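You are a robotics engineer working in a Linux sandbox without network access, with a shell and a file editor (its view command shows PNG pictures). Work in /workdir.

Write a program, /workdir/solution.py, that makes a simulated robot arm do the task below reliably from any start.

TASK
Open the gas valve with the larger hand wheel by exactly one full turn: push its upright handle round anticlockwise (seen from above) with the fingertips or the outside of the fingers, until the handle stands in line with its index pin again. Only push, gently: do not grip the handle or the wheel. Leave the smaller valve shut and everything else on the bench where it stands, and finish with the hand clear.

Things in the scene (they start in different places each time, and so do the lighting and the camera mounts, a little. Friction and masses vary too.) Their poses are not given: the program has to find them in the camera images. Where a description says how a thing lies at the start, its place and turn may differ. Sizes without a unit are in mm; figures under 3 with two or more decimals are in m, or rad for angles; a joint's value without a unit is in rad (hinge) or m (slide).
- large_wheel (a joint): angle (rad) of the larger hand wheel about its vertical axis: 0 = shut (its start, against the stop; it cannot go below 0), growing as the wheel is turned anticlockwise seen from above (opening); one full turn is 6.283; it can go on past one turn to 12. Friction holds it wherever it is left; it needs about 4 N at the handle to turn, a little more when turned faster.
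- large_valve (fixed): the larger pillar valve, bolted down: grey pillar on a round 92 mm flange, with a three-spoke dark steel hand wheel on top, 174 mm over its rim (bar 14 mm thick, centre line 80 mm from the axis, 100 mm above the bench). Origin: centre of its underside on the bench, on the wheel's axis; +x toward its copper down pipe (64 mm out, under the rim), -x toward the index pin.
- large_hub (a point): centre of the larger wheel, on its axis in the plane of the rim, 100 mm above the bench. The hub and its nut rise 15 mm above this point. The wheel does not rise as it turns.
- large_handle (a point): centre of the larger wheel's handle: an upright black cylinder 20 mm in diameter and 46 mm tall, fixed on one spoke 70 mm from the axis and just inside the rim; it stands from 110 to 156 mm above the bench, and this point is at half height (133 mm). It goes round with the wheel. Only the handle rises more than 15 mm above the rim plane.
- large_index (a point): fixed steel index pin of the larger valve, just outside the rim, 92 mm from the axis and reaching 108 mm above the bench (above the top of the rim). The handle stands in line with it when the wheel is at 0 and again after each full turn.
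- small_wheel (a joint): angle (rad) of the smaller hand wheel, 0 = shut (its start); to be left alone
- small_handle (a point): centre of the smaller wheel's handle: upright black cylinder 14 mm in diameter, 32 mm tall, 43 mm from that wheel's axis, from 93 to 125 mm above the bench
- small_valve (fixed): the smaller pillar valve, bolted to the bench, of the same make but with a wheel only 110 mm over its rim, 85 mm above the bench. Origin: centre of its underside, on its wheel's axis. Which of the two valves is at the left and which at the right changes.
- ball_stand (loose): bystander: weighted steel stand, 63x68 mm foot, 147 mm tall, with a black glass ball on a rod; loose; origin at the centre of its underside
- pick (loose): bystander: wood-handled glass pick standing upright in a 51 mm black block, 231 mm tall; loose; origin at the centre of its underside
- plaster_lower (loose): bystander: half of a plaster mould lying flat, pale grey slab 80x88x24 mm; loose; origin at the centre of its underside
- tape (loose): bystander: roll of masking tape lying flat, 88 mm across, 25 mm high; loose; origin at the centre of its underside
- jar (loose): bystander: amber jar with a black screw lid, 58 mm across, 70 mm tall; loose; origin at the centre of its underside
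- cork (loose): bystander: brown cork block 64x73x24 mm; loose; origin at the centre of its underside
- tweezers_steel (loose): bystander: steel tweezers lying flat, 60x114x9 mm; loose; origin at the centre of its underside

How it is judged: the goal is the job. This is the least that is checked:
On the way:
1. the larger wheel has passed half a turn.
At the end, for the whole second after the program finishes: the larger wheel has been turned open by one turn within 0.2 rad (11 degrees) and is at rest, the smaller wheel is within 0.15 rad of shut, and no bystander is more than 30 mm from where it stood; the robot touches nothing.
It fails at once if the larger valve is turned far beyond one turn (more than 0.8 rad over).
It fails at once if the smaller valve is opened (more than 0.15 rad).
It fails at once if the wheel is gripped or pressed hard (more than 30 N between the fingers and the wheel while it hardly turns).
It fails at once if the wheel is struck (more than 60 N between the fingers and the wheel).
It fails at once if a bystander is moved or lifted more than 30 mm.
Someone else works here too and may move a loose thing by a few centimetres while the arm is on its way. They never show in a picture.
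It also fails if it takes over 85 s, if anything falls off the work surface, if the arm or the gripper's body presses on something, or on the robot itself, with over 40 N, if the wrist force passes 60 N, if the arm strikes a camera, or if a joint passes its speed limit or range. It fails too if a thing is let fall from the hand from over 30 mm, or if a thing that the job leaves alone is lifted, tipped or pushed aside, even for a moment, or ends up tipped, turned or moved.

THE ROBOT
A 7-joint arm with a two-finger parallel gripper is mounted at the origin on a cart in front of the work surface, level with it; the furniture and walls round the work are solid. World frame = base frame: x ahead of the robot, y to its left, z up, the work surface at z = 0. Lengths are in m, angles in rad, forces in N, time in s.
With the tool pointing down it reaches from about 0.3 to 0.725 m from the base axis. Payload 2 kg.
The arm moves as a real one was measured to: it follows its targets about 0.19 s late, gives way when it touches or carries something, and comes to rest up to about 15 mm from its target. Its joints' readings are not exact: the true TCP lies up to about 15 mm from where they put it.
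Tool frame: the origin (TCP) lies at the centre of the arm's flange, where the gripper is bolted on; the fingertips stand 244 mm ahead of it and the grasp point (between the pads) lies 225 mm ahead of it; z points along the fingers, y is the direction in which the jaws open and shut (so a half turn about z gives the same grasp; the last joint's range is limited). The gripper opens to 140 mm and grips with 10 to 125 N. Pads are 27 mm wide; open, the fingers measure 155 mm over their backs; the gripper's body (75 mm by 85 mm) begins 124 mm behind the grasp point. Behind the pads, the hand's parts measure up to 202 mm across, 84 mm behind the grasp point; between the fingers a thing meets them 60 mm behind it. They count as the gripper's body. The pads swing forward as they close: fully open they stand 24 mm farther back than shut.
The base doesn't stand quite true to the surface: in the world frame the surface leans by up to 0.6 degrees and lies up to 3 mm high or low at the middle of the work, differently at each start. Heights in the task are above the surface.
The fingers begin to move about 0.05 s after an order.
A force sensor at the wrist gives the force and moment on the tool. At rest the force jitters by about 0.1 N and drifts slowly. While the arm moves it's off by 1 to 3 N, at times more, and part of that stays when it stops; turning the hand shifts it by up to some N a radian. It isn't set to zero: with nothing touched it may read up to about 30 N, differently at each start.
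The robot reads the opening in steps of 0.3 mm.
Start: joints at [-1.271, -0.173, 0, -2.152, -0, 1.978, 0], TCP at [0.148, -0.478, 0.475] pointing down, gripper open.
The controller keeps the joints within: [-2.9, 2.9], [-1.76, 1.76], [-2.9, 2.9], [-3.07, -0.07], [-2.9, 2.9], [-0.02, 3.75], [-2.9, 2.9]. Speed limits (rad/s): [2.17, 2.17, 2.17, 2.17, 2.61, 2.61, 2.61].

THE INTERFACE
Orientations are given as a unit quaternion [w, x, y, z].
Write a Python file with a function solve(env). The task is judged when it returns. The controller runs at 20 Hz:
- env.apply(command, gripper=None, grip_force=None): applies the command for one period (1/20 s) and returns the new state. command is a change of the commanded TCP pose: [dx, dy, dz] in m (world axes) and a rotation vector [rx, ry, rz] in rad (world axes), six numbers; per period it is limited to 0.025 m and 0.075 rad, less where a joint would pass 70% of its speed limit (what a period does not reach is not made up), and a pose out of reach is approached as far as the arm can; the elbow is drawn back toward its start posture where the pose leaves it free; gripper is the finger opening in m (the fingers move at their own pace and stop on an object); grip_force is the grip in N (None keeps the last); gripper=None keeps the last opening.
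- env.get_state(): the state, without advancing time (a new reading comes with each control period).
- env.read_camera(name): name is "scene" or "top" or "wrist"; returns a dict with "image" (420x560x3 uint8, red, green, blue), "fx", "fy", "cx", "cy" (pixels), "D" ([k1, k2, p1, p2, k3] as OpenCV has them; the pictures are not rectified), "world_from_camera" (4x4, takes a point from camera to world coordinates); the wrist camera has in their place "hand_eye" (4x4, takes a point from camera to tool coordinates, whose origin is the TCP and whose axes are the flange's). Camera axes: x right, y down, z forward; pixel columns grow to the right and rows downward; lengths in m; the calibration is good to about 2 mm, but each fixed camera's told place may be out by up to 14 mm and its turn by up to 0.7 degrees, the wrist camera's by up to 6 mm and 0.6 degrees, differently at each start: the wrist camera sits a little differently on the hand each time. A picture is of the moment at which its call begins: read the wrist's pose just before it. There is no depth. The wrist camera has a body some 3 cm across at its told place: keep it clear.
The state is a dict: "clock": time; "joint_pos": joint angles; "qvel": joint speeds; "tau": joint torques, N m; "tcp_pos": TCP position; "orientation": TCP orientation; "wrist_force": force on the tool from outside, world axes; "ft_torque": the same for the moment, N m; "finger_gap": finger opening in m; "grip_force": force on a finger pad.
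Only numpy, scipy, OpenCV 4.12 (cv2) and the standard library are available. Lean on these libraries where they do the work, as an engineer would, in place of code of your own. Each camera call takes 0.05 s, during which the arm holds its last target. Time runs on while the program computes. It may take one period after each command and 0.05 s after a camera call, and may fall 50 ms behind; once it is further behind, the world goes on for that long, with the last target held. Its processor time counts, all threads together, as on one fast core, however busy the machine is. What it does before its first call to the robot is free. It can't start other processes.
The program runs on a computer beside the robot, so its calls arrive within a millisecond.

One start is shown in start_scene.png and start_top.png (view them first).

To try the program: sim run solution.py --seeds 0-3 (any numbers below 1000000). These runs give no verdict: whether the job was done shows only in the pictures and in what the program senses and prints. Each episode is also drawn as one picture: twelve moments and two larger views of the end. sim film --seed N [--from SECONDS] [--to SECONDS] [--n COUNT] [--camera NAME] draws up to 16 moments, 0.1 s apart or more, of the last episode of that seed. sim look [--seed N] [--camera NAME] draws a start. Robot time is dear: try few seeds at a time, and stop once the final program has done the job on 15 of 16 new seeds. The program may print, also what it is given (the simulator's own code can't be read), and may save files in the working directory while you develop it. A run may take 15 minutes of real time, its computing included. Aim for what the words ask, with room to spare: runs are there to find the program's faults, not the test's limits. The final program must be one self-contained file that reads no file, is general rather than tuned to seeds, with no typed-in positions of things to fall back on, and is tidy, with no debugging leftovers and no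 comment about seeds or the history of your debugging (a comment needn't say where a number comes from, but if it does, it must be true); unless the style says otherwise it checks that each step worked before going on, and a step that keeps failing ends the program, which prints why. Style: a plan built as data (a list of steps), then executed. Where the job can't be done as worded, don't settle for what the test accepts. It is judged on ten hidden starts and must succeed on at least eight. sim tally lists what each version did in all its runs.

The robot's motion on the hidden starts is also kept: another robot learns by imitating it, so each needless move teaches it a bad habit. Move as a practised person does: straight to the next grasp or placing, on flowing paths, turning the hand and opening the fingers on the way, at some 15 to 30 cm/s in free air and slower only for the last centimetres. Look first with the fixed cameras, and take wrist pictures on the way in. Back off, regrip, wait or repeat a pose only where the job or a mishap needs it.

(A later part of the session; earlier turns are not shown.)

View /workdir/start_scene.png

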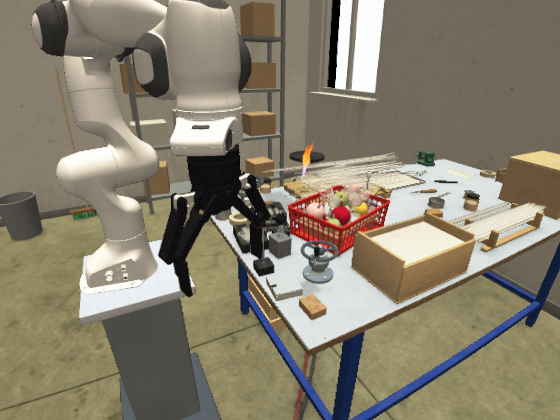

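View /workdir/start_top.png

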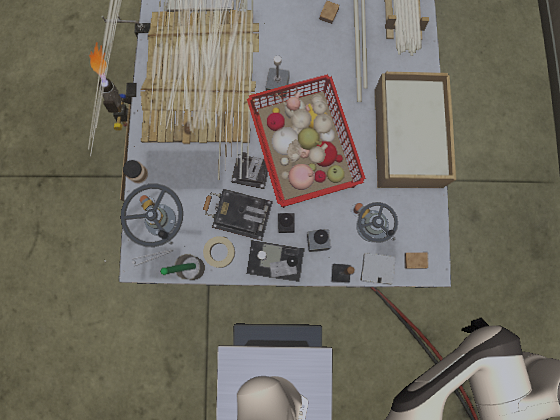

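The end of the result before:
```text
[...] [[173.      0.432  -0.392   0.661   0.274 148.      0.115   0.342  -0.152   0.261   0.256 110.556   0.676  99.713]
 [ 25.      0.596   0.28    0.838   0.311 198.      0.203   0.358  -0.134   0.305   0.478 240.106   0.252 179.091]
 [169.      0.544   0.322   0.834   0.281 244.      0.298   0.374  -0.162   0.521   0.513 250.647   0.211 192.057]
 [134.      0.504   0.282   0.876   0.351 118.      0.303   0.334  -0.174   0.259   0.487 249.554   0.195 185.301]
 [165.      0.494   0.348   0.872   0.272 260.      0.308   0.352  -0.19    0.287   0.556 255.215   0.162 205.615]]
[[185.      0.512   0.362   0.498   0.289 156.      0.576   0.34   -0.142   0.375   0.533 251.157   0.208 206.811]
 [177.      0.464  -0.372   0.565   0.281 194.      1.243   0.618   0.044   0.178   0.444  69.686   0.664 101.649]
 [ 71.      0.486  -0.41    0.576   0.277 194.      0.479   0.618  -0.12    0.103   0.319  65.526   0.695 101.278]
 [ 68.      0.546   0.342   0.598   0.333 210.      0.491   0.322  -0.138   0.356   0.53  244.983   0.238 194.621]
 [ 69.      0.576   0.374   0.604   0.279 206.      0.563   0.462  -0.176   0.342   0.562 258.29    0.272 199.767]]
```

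```bash
cd /workdir; cat > solution.py <<'E'
"""Open the larger gas valve by one turn, pushing its handle with the shut fingers.

The top camera finds the wheel and the wrist camera refines it on the way in. The
fingertips come down behind the handle and push it round, the hand keeping one heading,
while wrist pictures of the spokes tell how far the wheel has really turned.
Units are m, rad, N and s.
"""
from collections import namedtuple

import cv2
import numpy as np
from scipy.ndimage import gaussian_filter1d
from scipy.optimize import least_squares
from scipy.spatial.transform import Rotation

TURN = 2 * np.pi
UP = np.array([0.0, 0.0, 1.0])

# The larger valve. Heights named *_RISE are above the plane of the rim.
RIM_HEIGHT = 0.100
RIM_RADIUS = 0.080
RIM_BAR = 0.007                 # radius of the rim's bar
HANDLE_ORBIT = 0.070
HANDLE_RADIUS = 0.010
PUSH_RISE = 0.027               # fingertips: well above rim and pin, well below the handle's top
CLEAR_RISE = 0.090              # fingertips above the handle

# The tallest bystander.
PICK_HEIGHT = 0.231
PICK_RADIUS = 0.009
TRAVEL_HEIGHT = PICK_HEIGHT + 0.050

# The shut hand, in the tool frame.
TIP_LENGTH = 0.244
TIP_HALF = np.array([0.0135, 0.0075])       # half section of the two fingertips together
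LINKS_HALF = np.array([0.015, 0.048])       # half section level with the pick's top, pushing
HAND_OUTLINE = [(0.009, 0.247), (0.010, 0.195), (0.018, 0.195), (0.018, 0.175),
                (0.034, 0.175), (0.066, 0.085)]     # (y, z) of the face toward the camera

# The arm.
PERIOD = 0.05
LAG = 0.19
REACH = 0.725
WRIST_RANGE = 2.6               # of the last joint, leaving room for the circle
MAX_STEP, MAX_TWIST = 0.024, 0.074
TRAVEL_SPEED, LOWERING_SPEED, ACCELERATION = 0.28, 0.12, 0.5
TWIST_SPEED = 1.35

# The push.
ENTRY_GAP = 0.25                # wheel angle by which the fingers come down behind the handle
TURN_RATE, CREEP_RATE, TURN_ACCELERATION = 1.1, 0.12, 1.2
FORCE_LIMIT = 18.0
AIM, TOLERANCE = 0.02, 0.08     # of the final wheel angle: aimed for, accepted
ATTEMPTS = 3


class StepFailed(Exception):
    """A step of the plan did not achieve what it should."""


def radial(angle):
    """Horizontal unit vector(s) at the given angle(s)."""
    angle = np.asarray(angle, float)
    return np.stack([np.cos(angle), np.sin(angle), np.zeros_like(angle)], axis=-1)


def tangent(angle):
    return radial(np.asarray(angle) + np.pi / 2)


def wrap(angle, period=TURN):
    return (angle + period / 2) % period - period / 2


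def smoothstep(share):
    share = np.clip(share, 0.0, 1.0)
    return share * share * (3 - 2 * share)


# ---------------------------------------------------------------- seeing

class View:
    """An undistorted picture, looked up by points in space. Brightness is logarithmic,
    so that contrasts do not depend on the lighting."""

    def __init__(self, shot, pose, hidden=None):
        self.matrix = np.array([[shot["fx"], 0, shot["cx"]], [0, shot["fy"], shot["cy"]], [0, 0, 1]])
        self.colour = cv2.undistort(shot["image"], self.matrix, np.asarray(shot["D"], float))
        self.grey = np.log(cv2.cvtColor(self.colour, cv2.COLOR_RGB2GRAY).astype(np.float32) + 10)
        self.place(pose)

    def place(self, pose):
        self.eye = pose[:3, 3]
        self.projection = self.matrix @ np.linalg.inv(pose)[:3]

    def pixels(self, points):
        scaled = points @ self.projection[:, :3].T + self.projection[:, 3]
        return scaled[..., :2] / scaled[..., 2:]

    def hide(self, outline):
        """Mark the inside of a polygon of pixels as unknown."""
        mask = cv2.fillPoly(np.zeros(self.grey.shape, np.uint8), [np.int32(outline)], 1)
        self.grey[mask > 0] = np.nan

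    def sample(self, points, layer=None):
        """Brightness (or another layer) at a 2-D array of points; NaN where unknown."""
        return cv2.remap(self.grey if layer is None else layer, np.float32(self.pixels(points)),
                         None, cv2.INTER_LINEAR, borderValue=np.nan)


def level_grid(centre, half_size, cell):
    """A square, level grid of points round a centre."""
    ticks = np.arange(-round(half_size / cell), round(half_size / cell) + 1) * cell
    x, y = np.meshgrid(ticks, ticks, indexing="ij")
    return centre + np.stack([x, y, np.zeros_like(x)], axis=-1)


def search_rim(view, centre, half_size):
    """The point level with `centre` that is best ringed by a dark bar of the rim's size,
    and the share of the ring that shows."""
    cell, border, full_contrast = 0.002, 48, 0.25
    grid = level_grid(centre, half_size + border * cell, cell)
    plan = view.sample(grid)
    size = len(plan) - 2 * border
    directions = radial(np.linspace(0, TURN, 48, endpoint=False))[:, :2]

    def shifted(direction, offset):
        i, j = np.rint(border + direction * (RIM_RADIUS + offset) / cell).astype(int)
        return plan[i:i + size, j:j + size]

    score = np.zeros((size, size), np.float32)
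    for d in directions:
        beside = np.minimum(shifted(d, -0.012), shifted(d, 0.012))
        bar = np.maximum(shifted(d, -0.002), shifted(d, 0.002))
        score += np.fmin(np.fmax(beside - bar, 0), full_contrast)
    i, j = np.unravel_index(score.argmax(), score.shape)
    return grid[i + border, j + border], score[i, j] / (full_contrast * len(directions))


def fit_rim(view, hub):
    """The hub, in three dimensions, from the rim's two edges; None if too little shows."""
    cell = 0.0005
    directions = radial(np.linspace(0, TURN, 90, endpoint=False))
    bar = round(RIM_BAR / cell)
    for span in (0.012, 0.004):
        offsets = np.arange(-span - RIM_BAR, span + RIM_BAR + cell / 2, cell)
        profiles = view.sample(hub + directions[:, None] * (RIM_RADIUS + offsets)[:, None])
        slope = gaussian_filter1d(profiles, 2, axis=1, order=1, truncate=2.5)
        edges = np.nan_to_num(np.minimum(-slope[:, :-2 * bar], slope[:, 2 * bar:]))
        found = edges.max(axis=1) > 0.015
        if found.sum() < 25:
            return None
        radii = RIM_RADIUS + offsets[bar + edges.argmax(axis=1)]
        rays = (hub + directions * radii[:, None])[found] - view.eye

        def misfit(centre):
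            hits = view.eye + rays * (centre[2] - view.eye[2]) / rays[:, 2:]
            return np.linalg.norm(hits - centre, axis=1) - RIM_RADIUS

        fit = least_squares(misfit, hub, loss="cauchy", f_scale=0.0007, x_scale=0.01, max_nfev=12)
        hub = fit.x
    agreeing = directions[found][np.abs(fit.fun) < 0.001]
    well_spread = len(agreeing) >= 25 and np.linalg.norm(agreeing.mean(axis=0)) < 0.7
    return hub if well_spread else None


def spoke_angle(view, hub):
    """Angle of the three spokes, to within a third of a turn; None if they do not show."""
    angles = np.linspace(0, TURN, 720, endpoint=False)
    lines = hub + radial(angles)[:, None] * np.linspace(0.028, 0.064, 10)[:, None]
    across = tangent(angles)[:, None]
    left, right = (view.sample(lines + 0.0075 * side * across) - view.sample(lines + 0.003 * side * across)
                   for side in (1, -1))
    contrast = np.clip(np.nan_to_num(np.minimum(left, right)), 0, 0.3) / 0.3
    score = gaussian_filter1d(contrast.mean(axis=1).reshape(3, -1).sum(axis=0), 3, mode="wrap")
    return angles[score.argmax()] if score.max() > 0.4 else None


def handle_angle(view, hub):
    """Angle of the spoke that bears the black handle; None if that is not plain."""
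    spoke = spoke_angle(view, hub)
    if spoke is None:
        return None
    angles = spoke + np.arange(3) * TURN / 3
    body = np.array([0.005 * radial(a) + rise * UP for a in np.arange(6) * TURN / 6 for rise in (0.035, 0.05)])
    brightness = view.sample(hub + HANDLE_ORBIT * radial(angles)[:, None] + body).mean(axis=1)
    rim = np.nanmedian(view.sample(hub + RIM_RADIUS * radial(np.linspace(0, TURN, 48))[None]))
    darkness = np.nan_to_num(rim - brightness, nan=-np.inf)
    return angles[darkness.argmax()] if darkness.max() > 0.1 else None


def find_pick(view, hub):
    """Where the pick stands, if near the wheel: a wooden top right above a black block."""
    cell = 0.002
    bench = level_grid(hub - RIM_HEIGHT * UP, 0.22, cell)
    distance = np.linalg.norm(level_grid(np.zeros(3), 0.044, cell), axis=-1)
    inside, around = distance < 0.024, (distance > 0.036) & (distance < 0.044)
    block = cv2.filter2D(np.nan_to_num(view.sample(bench + 0.025 * UP)), -1,
                         around / around.sum() - inside / inside.sum())
    colour = view.colour.astype(np.float32) + 10
    brown = np.nan_to_num(view.sample(bench + (PICK_HEIGHT - 0.01) * UP, np.log(colour[..., 0] / colour[..., 2])))
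    top = cv2.GaussianBlur(brown, (0, 0), 2) - cv2.GaussianBlur(brown, (0, 0), 8)
    score = np.clip(block, 0, 1) * np.clip(top, 0, 1)
    score[np.linalg.norm(bench[..., :2] - hub[:2], axis=-1) < RIM_RADIUS + 2 * RIM_BAR] = 0
    return bench[np.unravel_index(score.argmax(), score.shape)] if score.max() > 0.2 else None


class WristCamera:
    """Wrist pictures placed in the world, with the hand masked out. The camera's mounting
    is corrected so that the shut fingertips lie where the pictures show them."""

    def __init__(self, env):
        self.env = env
        self.hand_eye = None

    def look(self):
        tool = tool_pose(self.env.get_state())
        shot = self.env.read_camera("wrist")
        view = View(shot, shot["hand_eye"])
        if self.hand_eye is None:
            self.hand_eye = self.align(view, shot["hand_eye"])
        hand_eye = shot["hand_eye"] if self.hand_eye is None else self.hand_eye
        outline = [(-TIP_HALF[0] - 0.002, y, z) for y, z in HAND_OUTLINE]
        view.place(hand_eye)
        view.hide(view.pixels(np.vstack([outline, np.multiply(outline[::-1], (1, -1, 1))])))
        view.place(tool @ hand_eye)
        return view

    @staticmethod
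    def align(view, hand_eye):
        """The corrected mounting, or None if the fingertips do not stand out."""
        edge = np.array([-TIP_HALF[0], 0, TIP_LENGTH])
        shifts = level_grid(np.zeros(3), 0.012, 0.0004).reshape(-1, 1, 3)
        along = np.linspace(0.002, 0.014, 5)
        sides = [(edge + (0, side * TIP_HALF[1], -back), (0, side, 0)) for back in 2 * along for side in (1, -1)]
        front = [(edge + (0, y, 0), (-1, 0, 0)) for y in (-0.005, -0.003, 0.003, 0.005)]
        contrasts = []
        for points, outward in (map(np.array, zip(*group)) for group in (sides, front)):
            step = view.sample(points + shifts + 0.0008 * outward) - view.sample(points + shifts - 0.0008 * outward)
            contrasts.append(step.mean(axis=1))
        best = np.argmax(contrasts[0] + contrasts[1])
        if min(contrasts[0][best], contrasts[1][best]) < 0.3:
            return None
        corrected = np.array(hand_eye)
        corrected[:3, 3] -= shifts[best, 0]
        return corrected


# ---------------------------------------------------------------- moving

def tool_pose(state):
    pose = np.eye(4)
    pose[:3, :3] = Rotation.from_quat(np.roll(state["orientation"], -1)).as_matrix()
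    pose[:3, 3] = state["tcp_pos"]
    return pose


class Arm:
    """Leads the shut fingertips along a path, pointing down. Feedback on the measured
    fingertip position takes out what friction and load would leave."""

    PROPORTIONAL, INTEGRAL, MAX_TRIM = 0.4, 2.5, 0.025

    def __init__(self, env):
        self.env = env
        self.state = env.get_state()
        pose = tool_pose(self.state)
        self.sent_position = pose[:3, 3]
        self.sent_rotation = Rotation.from_matrix(pose[:3, :3])
        self.yaw = np.arctan2(pose[1, 0], pose[0, 0])
        self.goal = self.sent_position - TIP_LENGTH * UP
        self.history = [(self.clock, *self.goal)]
        self.trim = np.zeros(3)
        self.resting_force = self.state["wrist_force"]

    @property
    def clock(self):
        return self.env.get_state()["clock"]

    @property
    def tip(self):
        return (tool_pose(self.env.get_state()) @ (0, 0, TIP_LENGTH, 1))[:3]

    @property
    def load(self):
        return np.linalg.norm(self.state["wrist_force"] - self.resting_force)

    def zero_force(self):
        self.resting_force = self.state["wrist_force"]

    def step(self, goal, yaw):
        """Command one period."""
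        now = self.clock
        times, *coordinates = np.transpose(self.history)
        error = np.array([np.interp(now - LAG, times, c) for c in coordinates]) - self.tip
        self.trim = np.clip(self.trim + self.INTEGRAL * PERIOD * error, -self.MAX_TRIM, self.MAX_TRIM)
        move = goal + TIP_LENGTH * UP + self.trim + self.PROPORTIONAL * error - self.sent_position
        twist = (Rotation.from_euler("xz", [np.pi, yaw]) * self.sent_rotation.inv()).as_rotvec()
        move *= MAX_STEP / max(np.linalg.norm(move), MAX_STEP)
        twist *= MAX_TWIST / max(np.linalg.norm(twist), MAX_TWIST)
        self.state = self.env.apply(np.concatenate([move, twist]), gripper=0.0, grip_force=30)
        self.sent_position = self.sent_position + move
        self.sent_rotation = Rotation.from_rotvec(twist) * self.sent_rotation
        self.goal, self.yaw = goal, yaw
        self.history = self.history[-12:] + [(now + PERIOD / 2, *goal)]

    def ticks(self, duration):
        """The time since now at each control period, until `duration` is over."""
        start, elapsed = self.clock, 0.0
        while elapsed < duration:
            elapsed = self.clock - start + PERIOD
            yield elapsed


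class Path:
    """A timed path through waypoints, its corners rounded, with a speed limit per leg."""

    def __init__(self, waypoints, speeds, rounding, end_speed=0.0):
        waypoints = np.array(waypoints)
        knots = np.r_[0, np.cumsum(np.linalg.norm(np.diff(waypoints, axis=0), axis=1) + 1e-6)]
        arc, cell = np.linspace(0, knots[-1], 300, retstep=True)
        points = np.column_stack([np.interp(arc, knots, c) for c in waypoints.T])
        sigma = min(rounding / cell, 40)
        pad = int(4 * sigma) + 1
        padded = np.pad(points, ((pad, pad), (0, 0)), "reflect", reflect_type="odd")
        self.points = gaussian_filter1d(padded, sigma, axis=0)[pad:-pad]
        limit = np.take(speeds, np.searchsorted(knots[1:-1], arc)).astype(float)
        limit[0], limit[-1] = 0.0, end_speed
        speed = np.sqrt(np.min(limit ** 2 + 2 * ACCELERATION * np.abs(arc[:, None] - arc), axis=1))
        lengths = np.linalg.norm(np.diff(self.points, axis=0), axis=1)
        self.times = np.r_[0, np.cumsum(2 * lengths / (speed[:-1] + speed[1:]))]
        self.duration = self.times[-1]

    def at(self, time):
        return np.array([np.interp(time, self.times, c) for c in self.points.T])


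# ---------------------------------------------------------------- the job

def choose_heading(hub, shut, pick, current):
    """The hand's heading for the whole turn: within the wrist's range, the camera over the
    wheel where the turn starts and ends, the narrow side to the pick, and little twisting."""
    yaws = np.arctan2(hub[1], hub[0]) + np.linspace(-WRIST_RANGE, WRIST_RANGE, 105)
    cost = 0.1 * np.abs(yaws - current) + 4 * np.maximum(np.abs(wrap(yaws - shut + 0.4)) - 0.9, 0) ** 2
    if pick is not None:
        way = (pick - hub)[:2]
        bearing = np.arctan2(way[1], way[0]) - yaws
        extent = LINKS_HALF[0] * np.abs(np.cos(bearing)) + LINKS_HALF[1] * np.abs(np.sin(bearing))
        clearance = np.linalg.norm(way) - HANDLE_ORBIT - extent - PICK_RADIUS
        cost += 300 * np.maximum(0.045 - clearance, 0)
    return yaws[cost.argmin()]


class Job:
    """What is known of the wheel, and the actions of which the plan is made."""

    def __init__(self, env):
        self.env = env
        self.arm = Arm(env)
        self.camera = WristCamera(env)
        self.hub = None
        self.shut = None        # direction of the index pin, where the handle starts
        self.opened = 0.0       # wheel angle last seen
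        self.pushed = 0.0       # wheel angle for which the fingers were last placed
        self.heading = None
        self.sighted = False    # whether the wrist camera has seen the wheel

    def push_point(self, opened):
        """Where the fingertips are when they push the handle square on at a wheel angle."""
        angle = self.shut + opened
        axes = radial([self.heading, self.heading + np.pi / 2])
        contact = (TIP_HALF * np.tanh(2 * axes @ tangent(angle))) @ axes
        handle = self.hub + HANDLE_ORBIT * radial(angle) + PUSH_RISE * UP
        return handle - HANDLE_RADIUS * tangent(angle) - contact

    def sight_shut_wheel(self):
        """Refine the hub and the shut angle from a wrist picture."""
        view = self.camera.look()
        guess = self.hub
        if not self.sighted:
            guess, _ = max((search_rim(view, self.hub + dz * UP, 0.05) for dz in (-0.012, 0, 0.012)),
                           key=lambda found: found[1])
        hub = fit_rim(view, guess)
        spoke = None if hub is None else spoke_angle(view, hub)
        if spoke is not None and self.camera.hand_eye is not None and abs(hub[2] - RIM_HEIGHT) < 0.035:
            self.hub, self.sighted = hub, True
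            self.shut += wrap(spoke - self.shut, TURN / 3)

    def read_wheel(self, expected):
        """The wheel angle nearest `expected` that fits the spokes; None if they are hidden."""
        view = self.camera.look()
        hub = fit_rim(view, self.hub)
        spoke = None if hub is None else spoke_angle(view, hub)
        return None if spoke is None else expected + wrap(spoke - self.shut - expected, TURN / 3)

    def finger_progress(self):
        """The wheel angle that goes with where the fingertips really are."""
        angles = self.pushed + np.linspace(-0.8, 0.3, 23)
        offsets = [self.push_point(a) - self.hub for a in angles] + [self.arm.tip - self.hub]
        bearings = wrap(np.array([np.arctan2(o[1], o[0]) for o in offsets]) - self.shut - self.pushed)
        return np.interp(bearings[-1], bearings[:-1], angles)

    def survey(self):
        """Find the wheel, its handle and the pick with the top camera."""
        shot = self.env.read_camera("top")
        view = View(shot, shot["world_from_camera"])
        hub, score = max((search_rim(view, np.array([0.7 * REACH, side * REACH / 2.5, RIM_HEIGHT]), REACH / 2.5)
                          for side in (1, -1)), key=lambda found: found[1])
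        shut = handle_angle(view, hub) if score > 0.42 else None
        if shut is None:
            raise StepFailed("the top camera does not show the larger wheel and its handle")
        self.hub, self.shut = hub, shut
        self.heading = choose_heading(hub, shut, find_pick(view, hub), self.arm.yaw)

    def approach(self):
        """Fly over the bench and down behind the handle, sighting the wheel on the way."""
        arm = self.arm
        start, start_yaw = arm.goal, arm.yaw
        entry = self.push_point(-ENTRY_GAP)
        above = np.r_[entry[:2], TRAVEL_HEIGHT]
        risen = np.r_[(start + 0.3 * (above - start))[:2], TRAVEL_HEIGHT]
        distance = np.linalg.norm(above - start)
        twist_time = 1.5 * abs(self.heading - start_yaw) / TWIST_SPEED
        speed = min(TRAVEL_SPEED, distance / max(twist_time - 0.3, PERIOD))
        path = Path([start, risen, above, entry], [speed, speed, LOWERING_SPEED], 0.025, 0.03)
        arrival = path.times[np.linalg.norm(path.points - above, axis=1).argmin()]
        pictures = [arrival - 0.15, arrival + 0.25, arrival + 0.7]
        shift = np.zeros(3)
        for time in arm.ticks(path.duration):
            shift += 0.25 * (self.push_point(-ENTRY_GAP) - entry - shift)
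            yaw = start_yaw + (self.heading - start_yaw) * smoothstep(time / arrival)
            arm.step(path.at(time) + shift, yaw)
            if pictures and time >= pictures[0]:
                pictures.pop(0)
                self.sight_shut_wheel()
                arm.zero_force()
            if arm.goal[2] < self.hub[2] + CLEAR_RISE and not self.sighted:
                raise StepFailed("the wrist camera does not show the wheel")
            if time > arrival and arm.load > FORCE_LIMIT / 2:
                raise StepFailed("the fingers met something on the way down")
        self.pushed = -ENTRY_GAP

    def turn(self):
        """Push the handle round, slowing to a stop as the pictures show it at the pin."""
        arm = self.arm
        rate, slack, contact = 0.3, 0.0, self.opened
        last_time = next_picture = 0.0
        for time in arm.ticks(20.0):
            remaining = TURN + slack - self.pushed
            limit = 0.45 if self.pushed < contact + 0.1 else TURN_RATE
            rate = min(rate + TURN_ACCELERATION * (time - last_time), limit, 1.8 * abs(remaining) + CREEP_RATE)
            self.pushed += np.clip(remaining, 0, rate * (time - last_time))
            last_time = time
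            arm.step(self.push_point(self.pushed), self.heading)
            if arm.load > FORCE_LIMIT:
                raise StepFailed(f"the handle resists with {arm.load:.0f} N")
            if time < next_picture or self.pushed < contact + 0.05 and remaining > 0:
                continue
            next_picture = time + (0.7 if remaining > 1.0 else 0.3)
            fingers = self.finger_progress()
            opened = self.read_wheel(fingers)
            if opened is None:
                continue
            if abs(fingers - opened) > 0.35:
                raise StepFailed("the fingers have lost the handle")
            self.opened, slack = opened, fingers - opened
            if opened > TURN - AIM:
                return
        raise StepFailed("the handle did not reach the pin in time")

    def lift(self):
        """Ease back from the handle and rise clear of it."""
        back = self.push_point(self.pushed - 0.18)
        above = np.r_[back[:2], self.hub[2] + CLEAR_RISE + 0.03]
        path = Path([self.arm.goal, back + 0.004 * UP, above], [0.06, 0.18], 0.005)
        for time in self.arm.ticks(path.duration + LAG):
            self.arm.step(path.at(time), self.heading)

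    def withdraw(self):
        self.lift()
        opened = self.read_wheel(self.opened)
        print("final", opened - TURN)


def solve(env):
    cv2.setNumThreads(1)
    job = Job(env)
    job.survey()
    job.approach()
    try:
        job.turn()
    except StepFailed as e:
        print(e)
    job.withdraw()
E
cat > t7.py <<'E'
from solution import *
import pickle,time
cv2.setNumThreads(1)
np.set_printoptions(precision=4,suppress=True,linewidth=200)
L=pickle.load(open('d/fly.pkl','rb'))
class E:
    def get_state(s): return s.s
    def read_camera(s,n): return s.c
e=E();cam=WristCamera(e);out=[]
for n,s,c in L['pics'][2:]:
    if n!='wrist':continue
    e.s,e.c=s,c;cam.hand_eye=None;t=time.time();v=cam.look();t1=time.time()
    g,sc=max((search_rim(v,L['hub']+dz*UP,.05) for dz in(-.012,0,.012)),key=lambda f:f[1]);t2=time.time()
    h=fit_rim(v,g);t3=time.time();a=None if h is None else spoke_angle(v,h);t4=time.time()
    print(None if cam.hand_eye is None else (cam.hand_eye-c['hand_eye'])[:3,3]*1e3,g,round(sc,2),h,a,None if h is None else handle_angle(v,h),np.diff([t,t1,t2,t3,t4])*1e3)
    im=v.colour[...,::-1].copy();im[np.isnan(v.grey)]+=np.uint8([60,0,0])
    if h is not None:
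        for p in v.pixels(h+.08*radial(np.arange(60)*TURN/60)): cv2.circle(im,np.int32(p.round()),1,(0,0,255))
        if a is not None:
          for k in range(3): cv2.line(im,np.int32(v.pixels(h).round()),np.int32(v.pixels(h+.1*radial(a+k*TURN/3)).round()),(0,255,0))
    out.append(im)
cv2.imwrite('m.png',np.vstack([np.hstack(out[i:i+3]) for i in range(1,13,3)]))
r=np.load('d/stats.npy');d=L['top'];bad=0
for row in r:
    d['image']=cv2.imread(f'looks/{int(row[0])}.png')[...,::-1].copy();e.c=d;j=Job(e);t=time.time()
    try: j.survey()
    except StepFailed as x: print(row[0],x);continue
    t=time.time()-t;p=find_pick(View(d,d['world_from_camera']),j.hub)
    if np.abs(j.hub[:2]-row[1:3]).max()>.005 or abs(wrap(j.shut-np.radians(row[5])))>.1 or (row[10]<.2 and (p is None or np.abs(p[:2]-row[7:9]).max()>.01)) or (p is not None and np.abs(p[:2]-row[7:9]).max()>.01): print(row,j.hub,np.degrees(j.shut),p)
print(t); print(r[np.argsort(-np.hypot(r[:,1],r[:,2]))[:6],:6])
E
python3 t7.py
```

View /workdir/m.png

```text
[-3.2 -4.4  0. ] [ 0.446 -0.352  0.1  ] 0.25 None None None [16.2783  9.6879  6.7766  0.0012]
[-3.2 -4.4  0. ] [ 0.456 -0.356  0.088] 0.19 None None None [11.169  10.1104  0.9449  0.001 ]
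[-3.6 -4.4  0. ] [ 0.398 -0.292  0.088] 0.08 None None None [15.7018  8.6126  0.6163  0.001 ]
[-3.2 -4.   0. ] [ 0.458 -0.36   0.088] 0.42 None None None [11.7099  8.1892  5.8432  0.0012]
[-3.6 -4.4  0. ] [ 0.456 -0.36   0.1  ] 0.8 [ 0.454  -0.3566  0.1039] 1.3264502315156905 3.420845333908886 [10.9563  6.8266  6.803   1.9379]
[-3.6 -4.4  0. ] [ 0.452 -0.356  0.1  ] 0.85 [ 0.4543 -0.3567  0.1047] 1.3264502315156905 3.420845333908886 [11.1208  7.3352  7.1995  1.6377]
[-3.6 -4.4  0. ] [ 0.452 -0.356  0.1  ] 0.85 [ 0.4545 -0.3567  0.1046] 1.3264502315156905 3.420845333908886 [10.5302 10.4458  7.2515  2.2984]
[-3.2 -4.4  0. ] [ 0.456 -0.358  0.1  ] 0.6 [ 0.4536 -0.3557  0.1018] 1.3264502315156905 3.420845333908886 [13.7565  9.1922  6.8839  1.5488]
[-3.2 -4.   0. ] [ 0.456 -0.358  0.1  ] 0.74 [ 0.4547 -0.356   0.1026] 1.3177235852557188 3.4121186876489142 [14.3137  9.9642  7.5946  2.3835]
[-3.6 -4.4  0. ] [ 0.454 -0.354  0.1  ] 0.67 [ 0.4558 -0.3569  0.1047] 1.3264502315156905 3.420845333908886 [11.6251  7.2253  5.0759  1.6389]
[-3.6 -4.4  0. ] [ 0.456 -0.354  0.1  ] 0.86 [ 0.4547 -0.3569  0.1044] 1.3264502315156905 3.420845333908886 [10.9844  7.4337  6.0899  1.7292]
[-3.6 -4.4  0. ] [ 0.456 -0.352  0.1  ] 0.79 [ 0.455  -0.355   0.1049] 1.3264502315156905 3.420845333908886 [10.1464  6.582   4.4456  1.5254]
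[-3.6 -4.4  0. ] [ 0.458 -0.352  0.1  ] 0.73 [ 0.4553 -0.354   0.1052] 1.3264502315156905 3.420845333908886 [10.1976  6.5274  4.2312  1.554 ]
[ 43.       0.492    0.31     0.8958   0.3515 260.       1.0396   0.346   -0.168    0.5883   0.4998 253.0153   0.1669 193.8697] [0.4915 0.31   0.1   ] 261.0 [0.6475 0.384  0.    ]
[ 67.       0.436   -0.362    0.9133   0.2893 128.       1.1921   0.328   -0.136    0.5646   0.2505 115.542    0.6293  99.8814] [ 0.4355 -0.362   0.1   ] 129.99999999999997 [ 0.6515 -0.186   0.    ]
[ 74.       0.454   -0.418    0.8337   0.2916 180.       1.5343   0.366   -0.136    0.5407   0.2954 107.3309   0.7034 100.3194] [ 0.4535 -0.418   0.1   ] 181.5 [ 0.5855 -0.198   0.    ]
[123.       0.444   -0.368    0.9023   0.3811 114.       1.0072   0.35    -0.136    0.5017   0.2503 112.0564   0.6573  98.5739] [ 0.4455 -0.368   0.1   ] 116.5 [ 0.6655 -0.17    0.    ]
173.0 the top camera does not show the larger wheel and its handle
[181.       0.592    0.254    0.9027   0.3122 202.       1.2603   0.338   -0.13     0.5679   0.4604 236.517    0.2675 173.991 ] [0.5915 0.254  0.1   ] 201.0 [0.6195 0.034  0.    ]
0.06628608703613281
[[ 46.       0.616    0.338    0.6885   0.298  218.    ]
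 [145.       0.594    0.348    0.7765   0.397  156.    ]
 [ 69.       0.576    0.374    0.6041   0.2793 206.    ]
 [150.       0.596    0.336    0.7188   0.2896 136.    ]
 [ 77.       0.622    0.284    0.6522   0.3286 130.    ]
 [170.       0.592    0.326    0.7697   0.3045 134.    ]]
```

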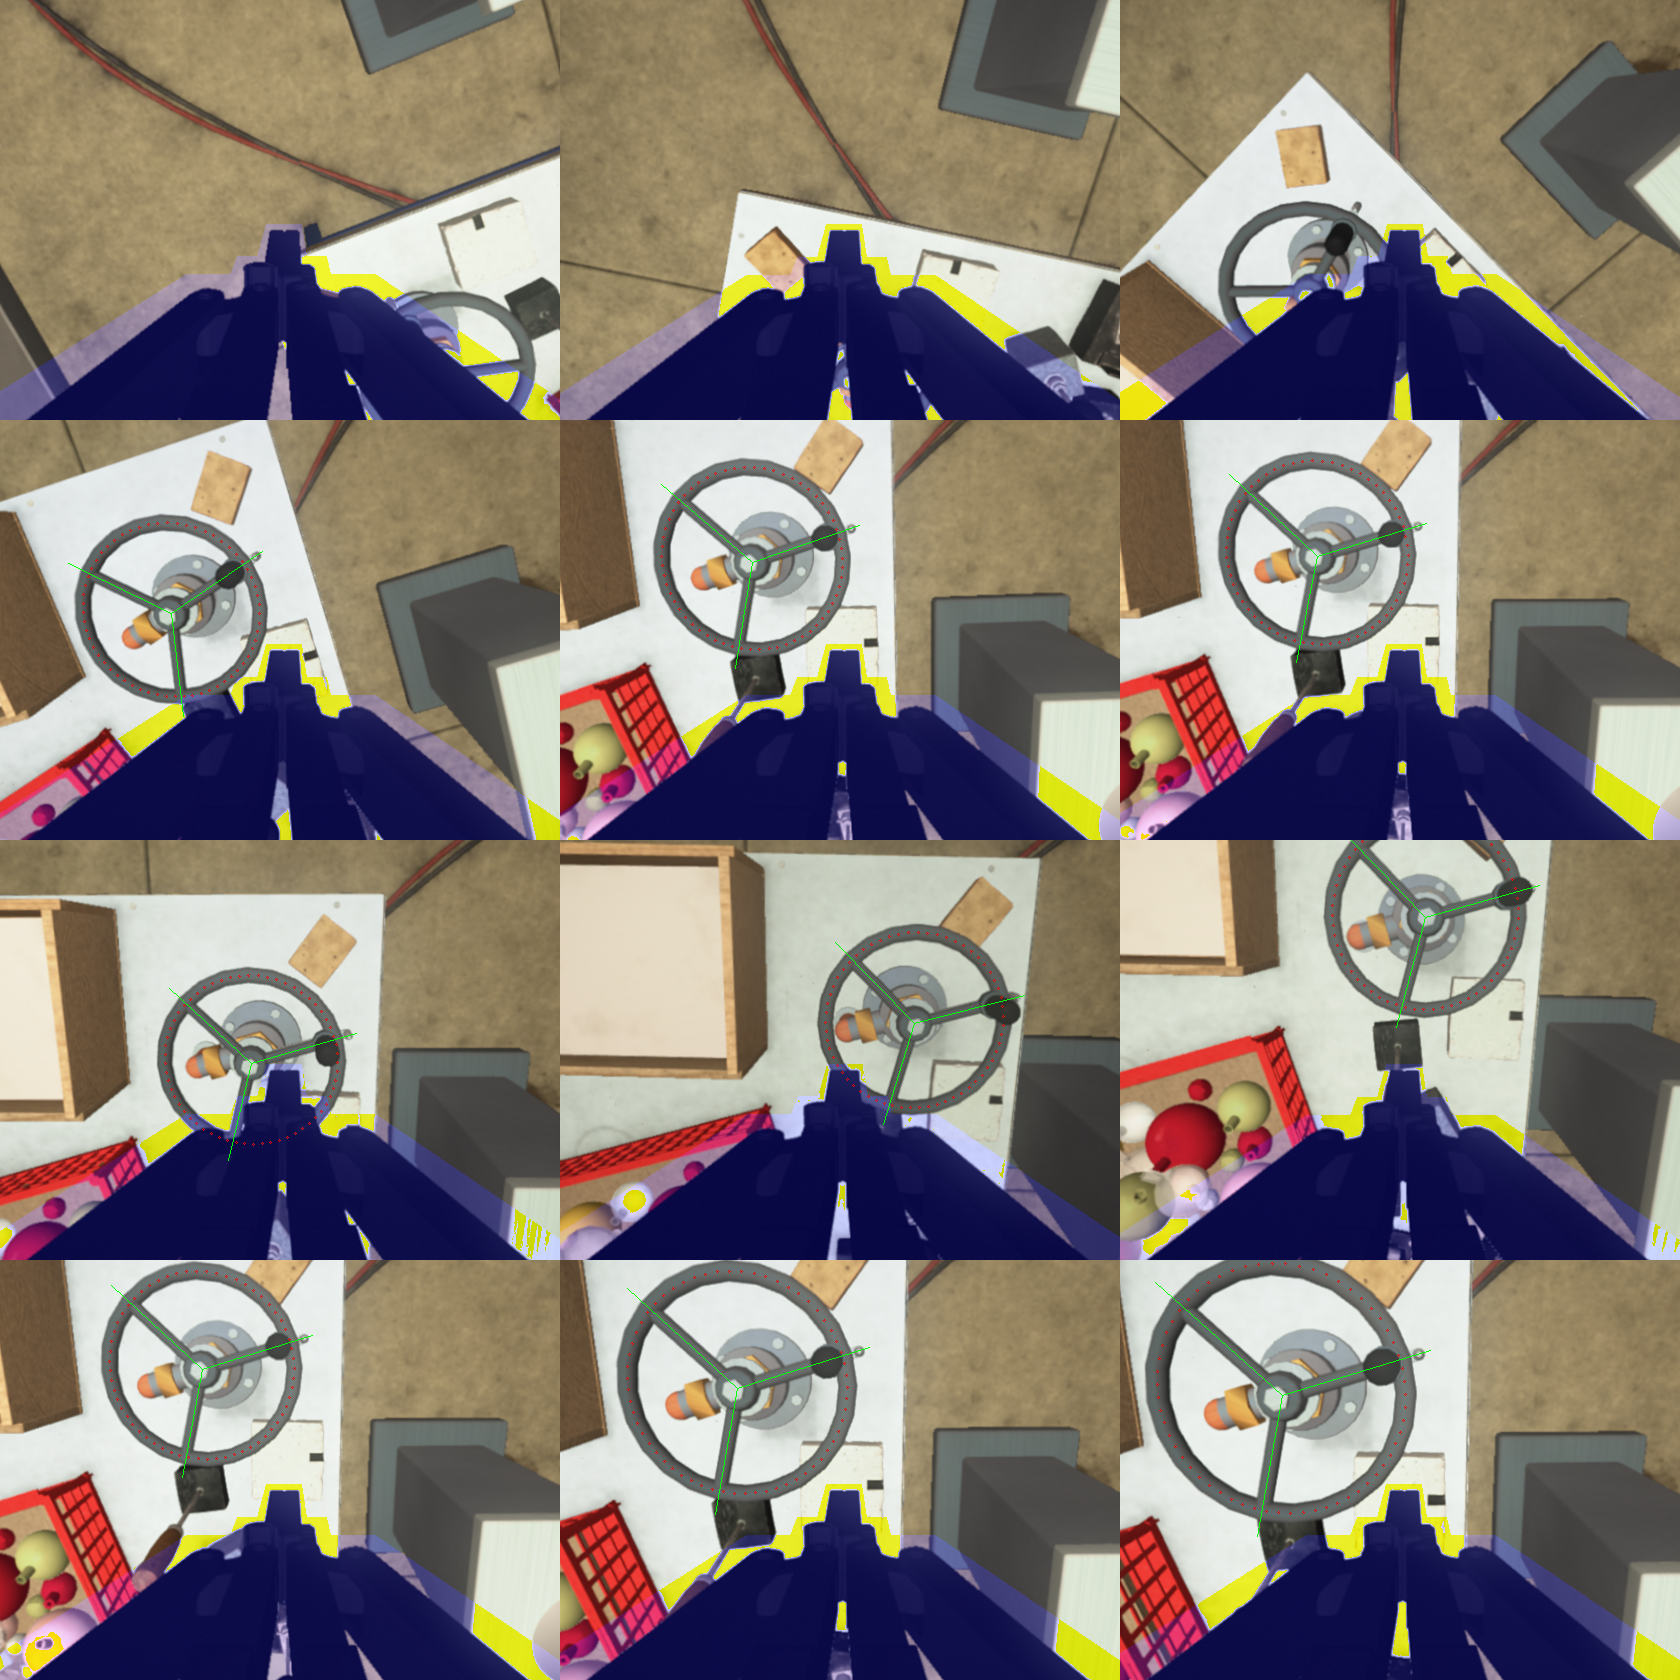

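```bash
cd /workdir; sed -i 's/self.hub + dz \* UP, 0.05)/self.hub + dz * UP, 0.07)/' solution.py
python3 -c "
import cv2,numpy as np
cv2.imwrite('m0.png',np.hstack([cv2.resize(cv2.imread('looks/173.png')[150:290,340:480],None,fx=5,fy=5,interpolation=cv2.INTER_CUBIC),cv2.resize(cv2.imread('looks/25.png')[110:250,110:250],None,fx=5,fy=5,interpolation=cv2.INTER_CUBIC)]))"
cat > wrap.py <<'E'

import pickle, time as _t
_solve = solve
_LOG = []
_JOB = []
_init = Job.__init__
def _i(self, env):
    _init(self, env); _JOB.append(self)
Job.__init__ = _i
_rw = Job.read_wheel
def _r(self, *a):
    r = _rw(self, *a); _LOG.append(('read', self.arm.clock, self.pushed, a[0], r)); return r
Job.read_wheel = _r
class _Env:
    def __init__(s, e): s.e = e
    def get_state(s): return s.e.get_state()
    def apply(s, c, **k):
        st = s.e.apply(c, **k); j = _JOB[0]
        _LOG.append(('step', st, np.array(c), j.arm.goal.copy(), j.pushed, j.arm.trim.copy(), j.hub.copy(), j.shut, j.heading)); return st
    def read_camera(s, n):
        st = s.e.get_state(); r = s.e.read_camera(n); _LOG.append(('pic', n, st, r)); return r
def solve(env):
    try: _solve(_Env(env))
    finally:
        j = _JOB[0]
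        if j.camera.hand_eye is not None: print('eye', np.round((j.camera.hand_eye[:2, 3] - [-.072, .0007]) * 1e3, 1))
        print('hub', j.hub, 'shut %.2f heading %.2f' % (j.shut, j.heading))
        f = 'd/r%d.pkl' % (_t.time() * 1000); print(f)
        pickle.dump(_LOG, open(f, 'wb'))
E
cat > plot.py <<'E'
import pickle,sys,numpy as np
from solution import *
np.set_printoptions(precision=1,suppress=True,linewidth=200,floatmode='fixed')
L=pickle.load(open(sys.argv[1],'rb'));k=0;F0=None;N=int(sys.argv[2]) if len(sys.argv)>2 else 4
for e in L:
    if e[0]=='read': print('   READ t=%.2f cmd %.3f fingers %.3f wheel'%e[1:4],None if e[4] is None else '%.3f slack %.3f'%(e[4],e[3]-e[4]))
    if e[0]=='pic': print('   pic',e[1],'%.2f'%e[2]['clock']) if k<1 or pushed==0 else 0
    if e[0]=='step':
        _,s,c,g,pushed,trim,hub,shut,hd=e;k+=1
        tip=(tool_pose(s)@(0,0,.244,1))[:3];o=tip-hub;a=np.arctan2(o[1],o[0]);B=np.array([radial(a),tangent(a),UP])
        if pushed==0: F0=s['wrist_force']
        if k%N==0: print('%.2f push %.2f r %.1f (goal %.1f) ang %.2f z %.1f v %.0f'%(s['clock'],pushed,np.hypot(*o[:2])*1e3,np.hypot(*(g-hub)[:2])*1e3,wrap(a-shut),o[2]*1e3,np.linalg.norm(c[:3])*2e4),'F',B@(s['wrist_force']-F0),'trim',B@trim*1e3,'hub',hub*1e3,'q7 %.2f'%s['joint_pos'][6])
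E
cat solution.py wrap.py > dev.py; sim run dev.py --seeds 1; python3 plot.py $(ls d/r*|tail -1)
```

View /workdir/m0.png

```text
seed 1: ran (8.35 s)
  peaks (forces smoothed over 0.04 s; joint_speed as a share of its limit): {'wrist_N': 6.96, 'joint_speed': 0.38}
  printed:
    the fingers have lost the handle
    final -4.581489286485115
    eye [-3.2 -4.4]
    hub [ 0.45371439 -0.35384494  0.10514417] shut 3.42 heading -1.73
    d/r1799215581251.pkl
seed 1 drawn, picture: /workdir/pics/film_4_1.png
1 run
   pic top 0.00
0.25 push 0.00 r 334.9 (goal 330.3) ang 0.22 z 131.9 v 88 F [0.0 0.0 0.0] trim [-0.1 -0.2  0.0] hub [ 443.5 -320.0  100.0] q7 -0.00
0.45 push 0.00 r 327.9 (goal 309.0) ang 0.23 z 133.5 v 218 F [0.0 0.0 0.0] trim [-0.9 -1.0  0.9] hub [ 443.5 -320.0  100.0] q7 0.04
0.65 push 0.00 r 300.1 (goal 270.2) ang 0.21 z 147.8 v 304 F [0.0 0.0 0.0] trim [-3.7 -3.4  4.3] hub [ 443.5 -320.0  100.0] q7 0.15
0.85 push 0.00 r 249.5 (goal 217.8) ang 0.17 z 175.6 v 279 F [0.0 0.0 0.0] trim [-5.4 -5.8  7.1] hub [ 443.5 -320.0  100.0] q7 0.32
1.05 push 0.00 r 192.5 (goal 164.8) ang 0.10 z 190.0 v 275 F [0.0 0.0 0.0] trim [-4.7 -7.9  5.2] hub [ 443.5 -320.0  100.0] q7 0.52
1.25 push 0.00 r 141.6 (goal 114.9) ang -0.04 z 184.7 v 249 F [0.0 0.0 0.0] trim [-2.0 -9.6  1.2] hub [ 443.5 -320.0  100.0] q7 0.70
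   pic wrist 1.30
1.50 push 0.00 r 115.6 (goal 90.3) ang -0.68 z 175.0 v 156 F [0.0 0.0 0.0] trim [ 2.4 -8.4  0.8] hub [ 452.0 -356.0  104.1] q7 0.89
1.70 push 0.00 r 94.4 (goal 78.1) ang -0.80 z 166.0 v 165 F [0.0 0.0 0.0] trim [-3.0 -5.3 -0.7] hub [ 452.0 -356.0  104.1] q7 0.95
   pic wrist 1.70
1.95 push 0.00 r 75.0 (goal 75.3) ang -0.65 z 131.7 v 112 F [0.0 0.0 0.0] trim [-5.5  0.2 -3.1] hub [ 453.0 -355.4  106.2] q7 0.95
2.15 push 0.00 r 70.6 (goal 74.4) ang -0.58 z 106.1 v 112 F [0.0 0.0 0.0] trim [-3.9  1.3 -3.3] hub [ 453.0 -355.4  106.2] q7 0.95
   pic wrist 2.15
2.40 push 0.00 r 71.4 (goal 74.2) ang -0.59 z 81.5 v 138 F [0.0 0.0 0.0] trim [-2.2  1.8 -3.5] hub [ 453.7 -353.8  105.1] q7 0.96
2.60 push 0.00 r 73.0 (goal 74.0) ang -0.58 z 56.0 v 109 F [0.0 0.0 0.0] trim [-1.0  2.9 -5.0] hub [ 453.7 -353.8  105.1] q7 0.96
2.80 push -0.23 r 74.8 (goal 74.0) ang -0.58 z 30.8 v 26 F [ 0.4 -0.2 -0.4] trim [-0.8  3.3 -5.4] hub [ 453.7 -353.8  105.1] q7 0.97
3.00 push -0.14 r 75.4 (goal 73.9) ang -0.57 z 21.9 v 45 F [ 0.5 -0.2 -1.0] trim [-1.3  3.8 -3.9] hub [ 453.7 -353.8  105.1] q7 0.97
3.20 push -0.05 r 75.6 (goal 73.6) ang -0.48 z 24.2 v 38 F [-0.7 -0.8 -1.4] trim [-1.8  5.2 -1.6] hub [ 453.7 -353.8  105.1] q7 0.97
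3.40 push 0.04 r 74.3 (goal 73.2) ang -0.38 z 27.8 v 30 F [ 0.1 -2.6 -0.2] trim [-1.9  6.1 -1.0] hub [ 453.7 -353.8  105.1] q7 0.97
   READ t=3.50 cmd 0.059 fingers -0.043 wheel 0.017 slack -0.060
3.65 push 0.16 r 73.4 (goal 72.3) ang -0.34 z 27.5 v 61 F [ 1.6 -4.3  0.7] trim [-2.1  7.8 -1.3] hub [ 453.7 -353.8  105.1] q7 0.97
3.85 push 0.30 r 71.4 (goal 71.1) ang -0.22 z 27.5 v 68 F [ 0.9 -5.4  1.0] trim [-1.2 10.7 -1.6] hub [ 453.7 -353.8  105.1] q7 0.97
4.05 push 0.49 r 68.6 (goal 69.3) ang -0.05 z 27.4 v 83 F [-0.3 -6.1  1.9] trim [ 1.2 12.8 -1.8] hub [ 453.7 -353.8  105.1] q7 0.96
   READ t=4.25 cmd 0.659 fingers 0.422 wheel 0.480 slack -0.058
4.30 push 0.77 r 67.1 (goal 67.8) ang 0.20 z 26.4 v 191 F [-1.4 -4.9  0.7] trim [ 5.5 13.8 -2.0] hub [ 453.7 -353.8  105.1] q7 0.95
4.50 push 0.99 r 71.1 (goal 68.8) ang 0.44 z 25.2 v 105 F [-0.4 -5.1  0.5] trim [ 8.9 14.6 -1.4] hub [ 453.7 -353.8  105.1] q7 0.95
4.70 push 1.21 r 72.7 (goal 72.4) ang 0.69 z 25.0 v 100 F [-1.0 -4.3 -1.3] trim [10.7 14.9 -0.4] hub [ 453.7 -353.8  105.1] q7 0.95
4.90 push 1.43 r 71.5 (goal 76.3) ang 0.94 z 24.9 v 90 F [-3.6 -5.7 -0.7] trim [14.0 14.7  0.6] hub [ 453.7 -353.8  105.1] q7 0.95
   READ t=5.00 cmd 1.484 fingers 1.241 wheel 1.248 slack -0.007
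5.15 push 1.70 r 75.7 (goal 78.3) ang 1.20 z 24.9 v 90 F [-4.2 -5.4 -0.2] trim [19.0 12.6  1.7] hub [ 453.7 -353.8  105.1] q7 0.95
5.35 push 1.92 r 79.9 (goal 77.7) ang 1.39 z 25.3 v 95 F [-0.2 -4.5 -1.2] trim [21.7 11.4  2.7] hub [ 453.7 -353.8  105.1] q7 0.96
5.55 push 2.14 r 91.8 (goal 76.0) ang 1.66 z 30.2 v 101 F [ 2.6 -1.6  0.3] trim [20.9  7.5  2.7] hub [ 453.7 -353.8  105.1] q7 0.99
   READ t=5.75 cmd 2.309 fingers 2.161 wheel 1.702 slack 0.460
5.80 push 2.31 r 87.0 (goal 74.4) ang 1.96 z 29.1 v 49 F [-0.2  1.2 -1.0] trim [14.7  1.6  1.1] hub [ 453.7 -353.8  105.1] q7 1.03
6.00 push 2.31 r 84.7 (goal 74.9) ang 2.05 z 28.1 v 88 F [-0.6  0.2 -0.1] trim [ 9.0 -1.9  0.2] hub [ 453.7 -353.8  105.1] q7 1.04
6.20 push 2.31 r 86.1 (goal 75.7) ang 1.88 z 29.0 v 164 F [-1.4 -0.2 -1.2] trim [ 4.5 -4.1  0.9] hub [ 453.7 -353.8  105.1] q7 1.04
6.40 push 2.31 r 87.6 (goal 75.7) ang 1.81 z 48.4 v 213 F [-0.5  1.2 -0.8] trim [-1.2 -4.7  4.0] hub [ 453.7 -353.8  105.1] q7 1.04
6.60 push 2.31 r 76.9 (goal 75.7) ang 1.76 z 89.7 v 94 F [-1.0 -0.1 -1.3] trim [-4.7 -4.0  8.3] hub [ 453.7 -353.8  105.1] q7 1.04
6.80 push 2.31 r 74.2 (goal 75.7) ang 1.77 z 125.3 v 43 F [-1.6  0.1 -0.2] trim [-4.6 -2.0  7.2] hub [ 453.7 -353.8  105.1] q7 1.04
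7.00 push 2.31 r 74.4 (goal 75.7) ang 1.79 z 127.1 v 14 F [-0.5  0.4 -0.3] trim [-4.1 -1.0  2.5] hub [ 453.7 -353.8  105.1] q7 1.04
   READ t=7.05 cmd 2.309 fingers 1.248 wheel 1.702 slack -0.454
```

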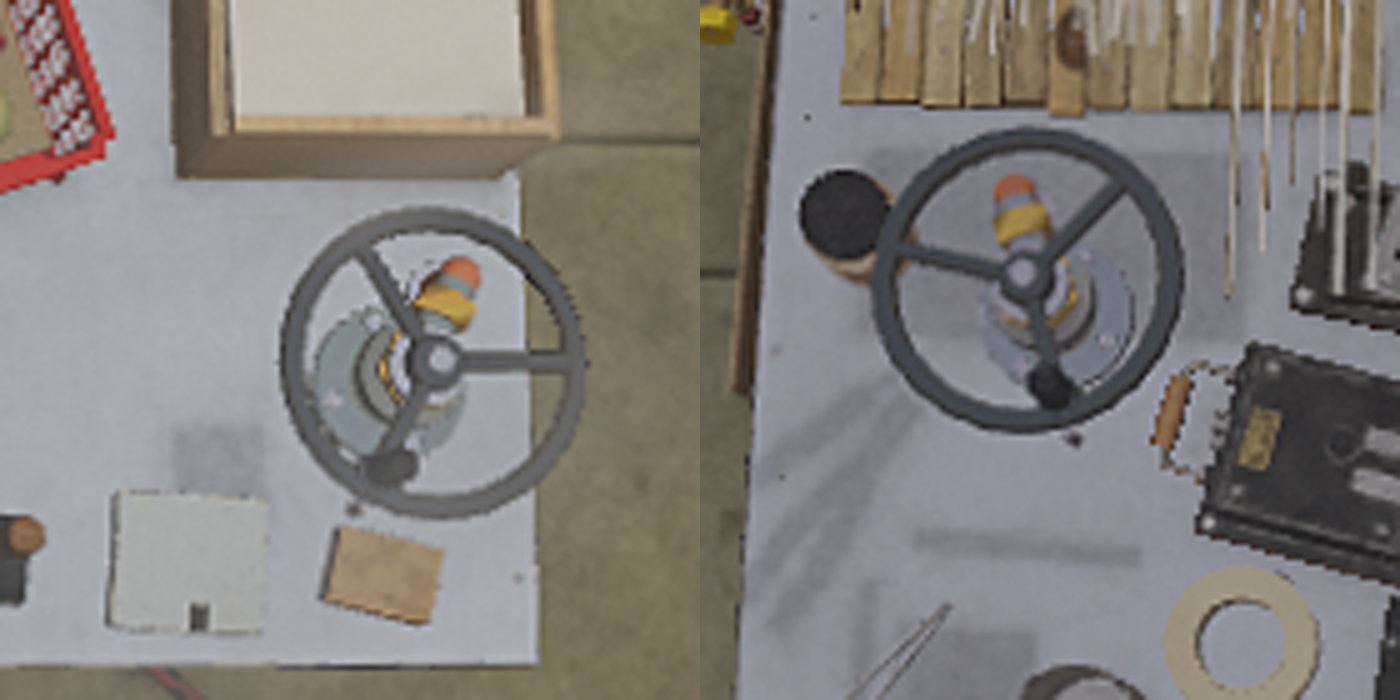

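```bash
cd /workdir; cat > t8.py <<'E'
from solution import *
import pickle,glob
np.set_printoptions(precision=2,suppress=True,linewidth=200)
for t,y,s in pickle.load(open('d/fly.pkl','rb'))['log'][::30]:
    T=tool_pose(s);print(s['joint_pos'],'%.3f'%(np.arctan2(T[1,0],T[0,0])+s['joint_pos'][6]-np.arctan2(T[1,3],T[0,3])))
DH=[(0,.333,0),(0,0,-1),(0,.316,1),(.0825,0,1),(-.0825,.384,-1),(0,0,1),(.088,.107,1)]
def fk(q):
    T=np.eye(4)
    for (a,d,al),x in zip(DH,q):
        al*=np.pi/2;c,s,ca,sa=np.cos(x),np.sin(x),np.cos(al),np.sin(al)
        T=T@np.array([[c,-s,0,a],[s*ca,c*ca,-sa,-d*sa],[s*sa,c*sa,ca,d*ca],[0,0,0,1]])
    return T
print(fk([-1.271,-.173,0,-2.152,0,1.978,0]))
for r in(.43,.55,.68):
  o=[]
  for th in np.arange(8)*np.pi/4:
    R=Rotation.from_rotvec(-.25*tangent(th))*Rotation.from_euler('xz',[np.pi,0]);M=R.as_matrix()
    p=np.array([r,0,.127])+.07*radial(th)-.244*M[:,2]
    def f(x):
        T=fk(np.insert(x,2,0));return np.r_[T[:3,3]-p,Rotation.from_matrix(T[:3,:3]@M.T).as_rotvec()]
    x=least_squares(f,[0,.3,-2,0,2.2,0]).x;o.append(x[5])
  print(r,np.array(o),x)
r=np.load('d/stats.npy');m=np.radians(r[:,5])-np.pi-np.arctan2(r[:,2],r[:,1]);print(np.percentile(m,[0,2,10,25,50,75,90,98,100]))
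E
python3 t8.py
```

```text
[-1.27 -0.17  0.   -2.15  0.    1.98 -0.  ] -0.000
[-1.09 -0.27  0.03 -2.11 -0.    1.86 -0.82] -0.003
[-0.77 -0.27  0.04 -2.11 -0.    1.85 -2.06] -0.005
[-0.72 -0.26  0.04 -2.1  -0.    1.85 -2.24] -0.004
[-0.73 -0.09 -0.01 -1.92 -0.    1.85 -2.31] 0.000
[-0.7   0.13  0.02 -1.65 -0.    1.8  -2.27] 0.001
[-0.6   0.16  0.05 -1.61  0.    1.78 -2.14] 0.003
[-0.56 -0.07  0.06 -1.88  0.    1.79 -2.09] -0.002
[-0.57 -0.24 -0.02 -2.06  0.    1.8  -2.16] 0.002
[-0.62 -0.22 -0.05 -2.2  -0.    1.96 -2.23] 0.003
[-0.64 -0.19 -0.04 -2.28 -0.    2.08 -2.23] 0.001
[[ 0.3  -0.96 -0.    0.15]
 [-0.96 -0.3   0.   -0.48]
 [-0.    0.   -1.    0.47]
 [ 0.    0.    0.    1.  ]]
0.43 [ 0.   -0.2  -0.21 -0.12  0.    0.12  0.21  0.2 ] [-0.02 -0.26 -2.59 -0.29  2.49  0.2 ]
0.55 [ 0.   -0.18 -0.19 -0.11  0.    0.11  0.19  0.18] [-0.01  0.08 -2.2  -0.27  2.44  0.18]
0.68 [ 0.   -0.14 -0.14 -0.07  0.    0.07  0.14  0.14] [-0.    0.45 -1.67 -0.23  2.28  0.14]
[-2.1  -1.61 -1.3  -0.82 -0.11  0.57  1.21  1.78  1.92]
```

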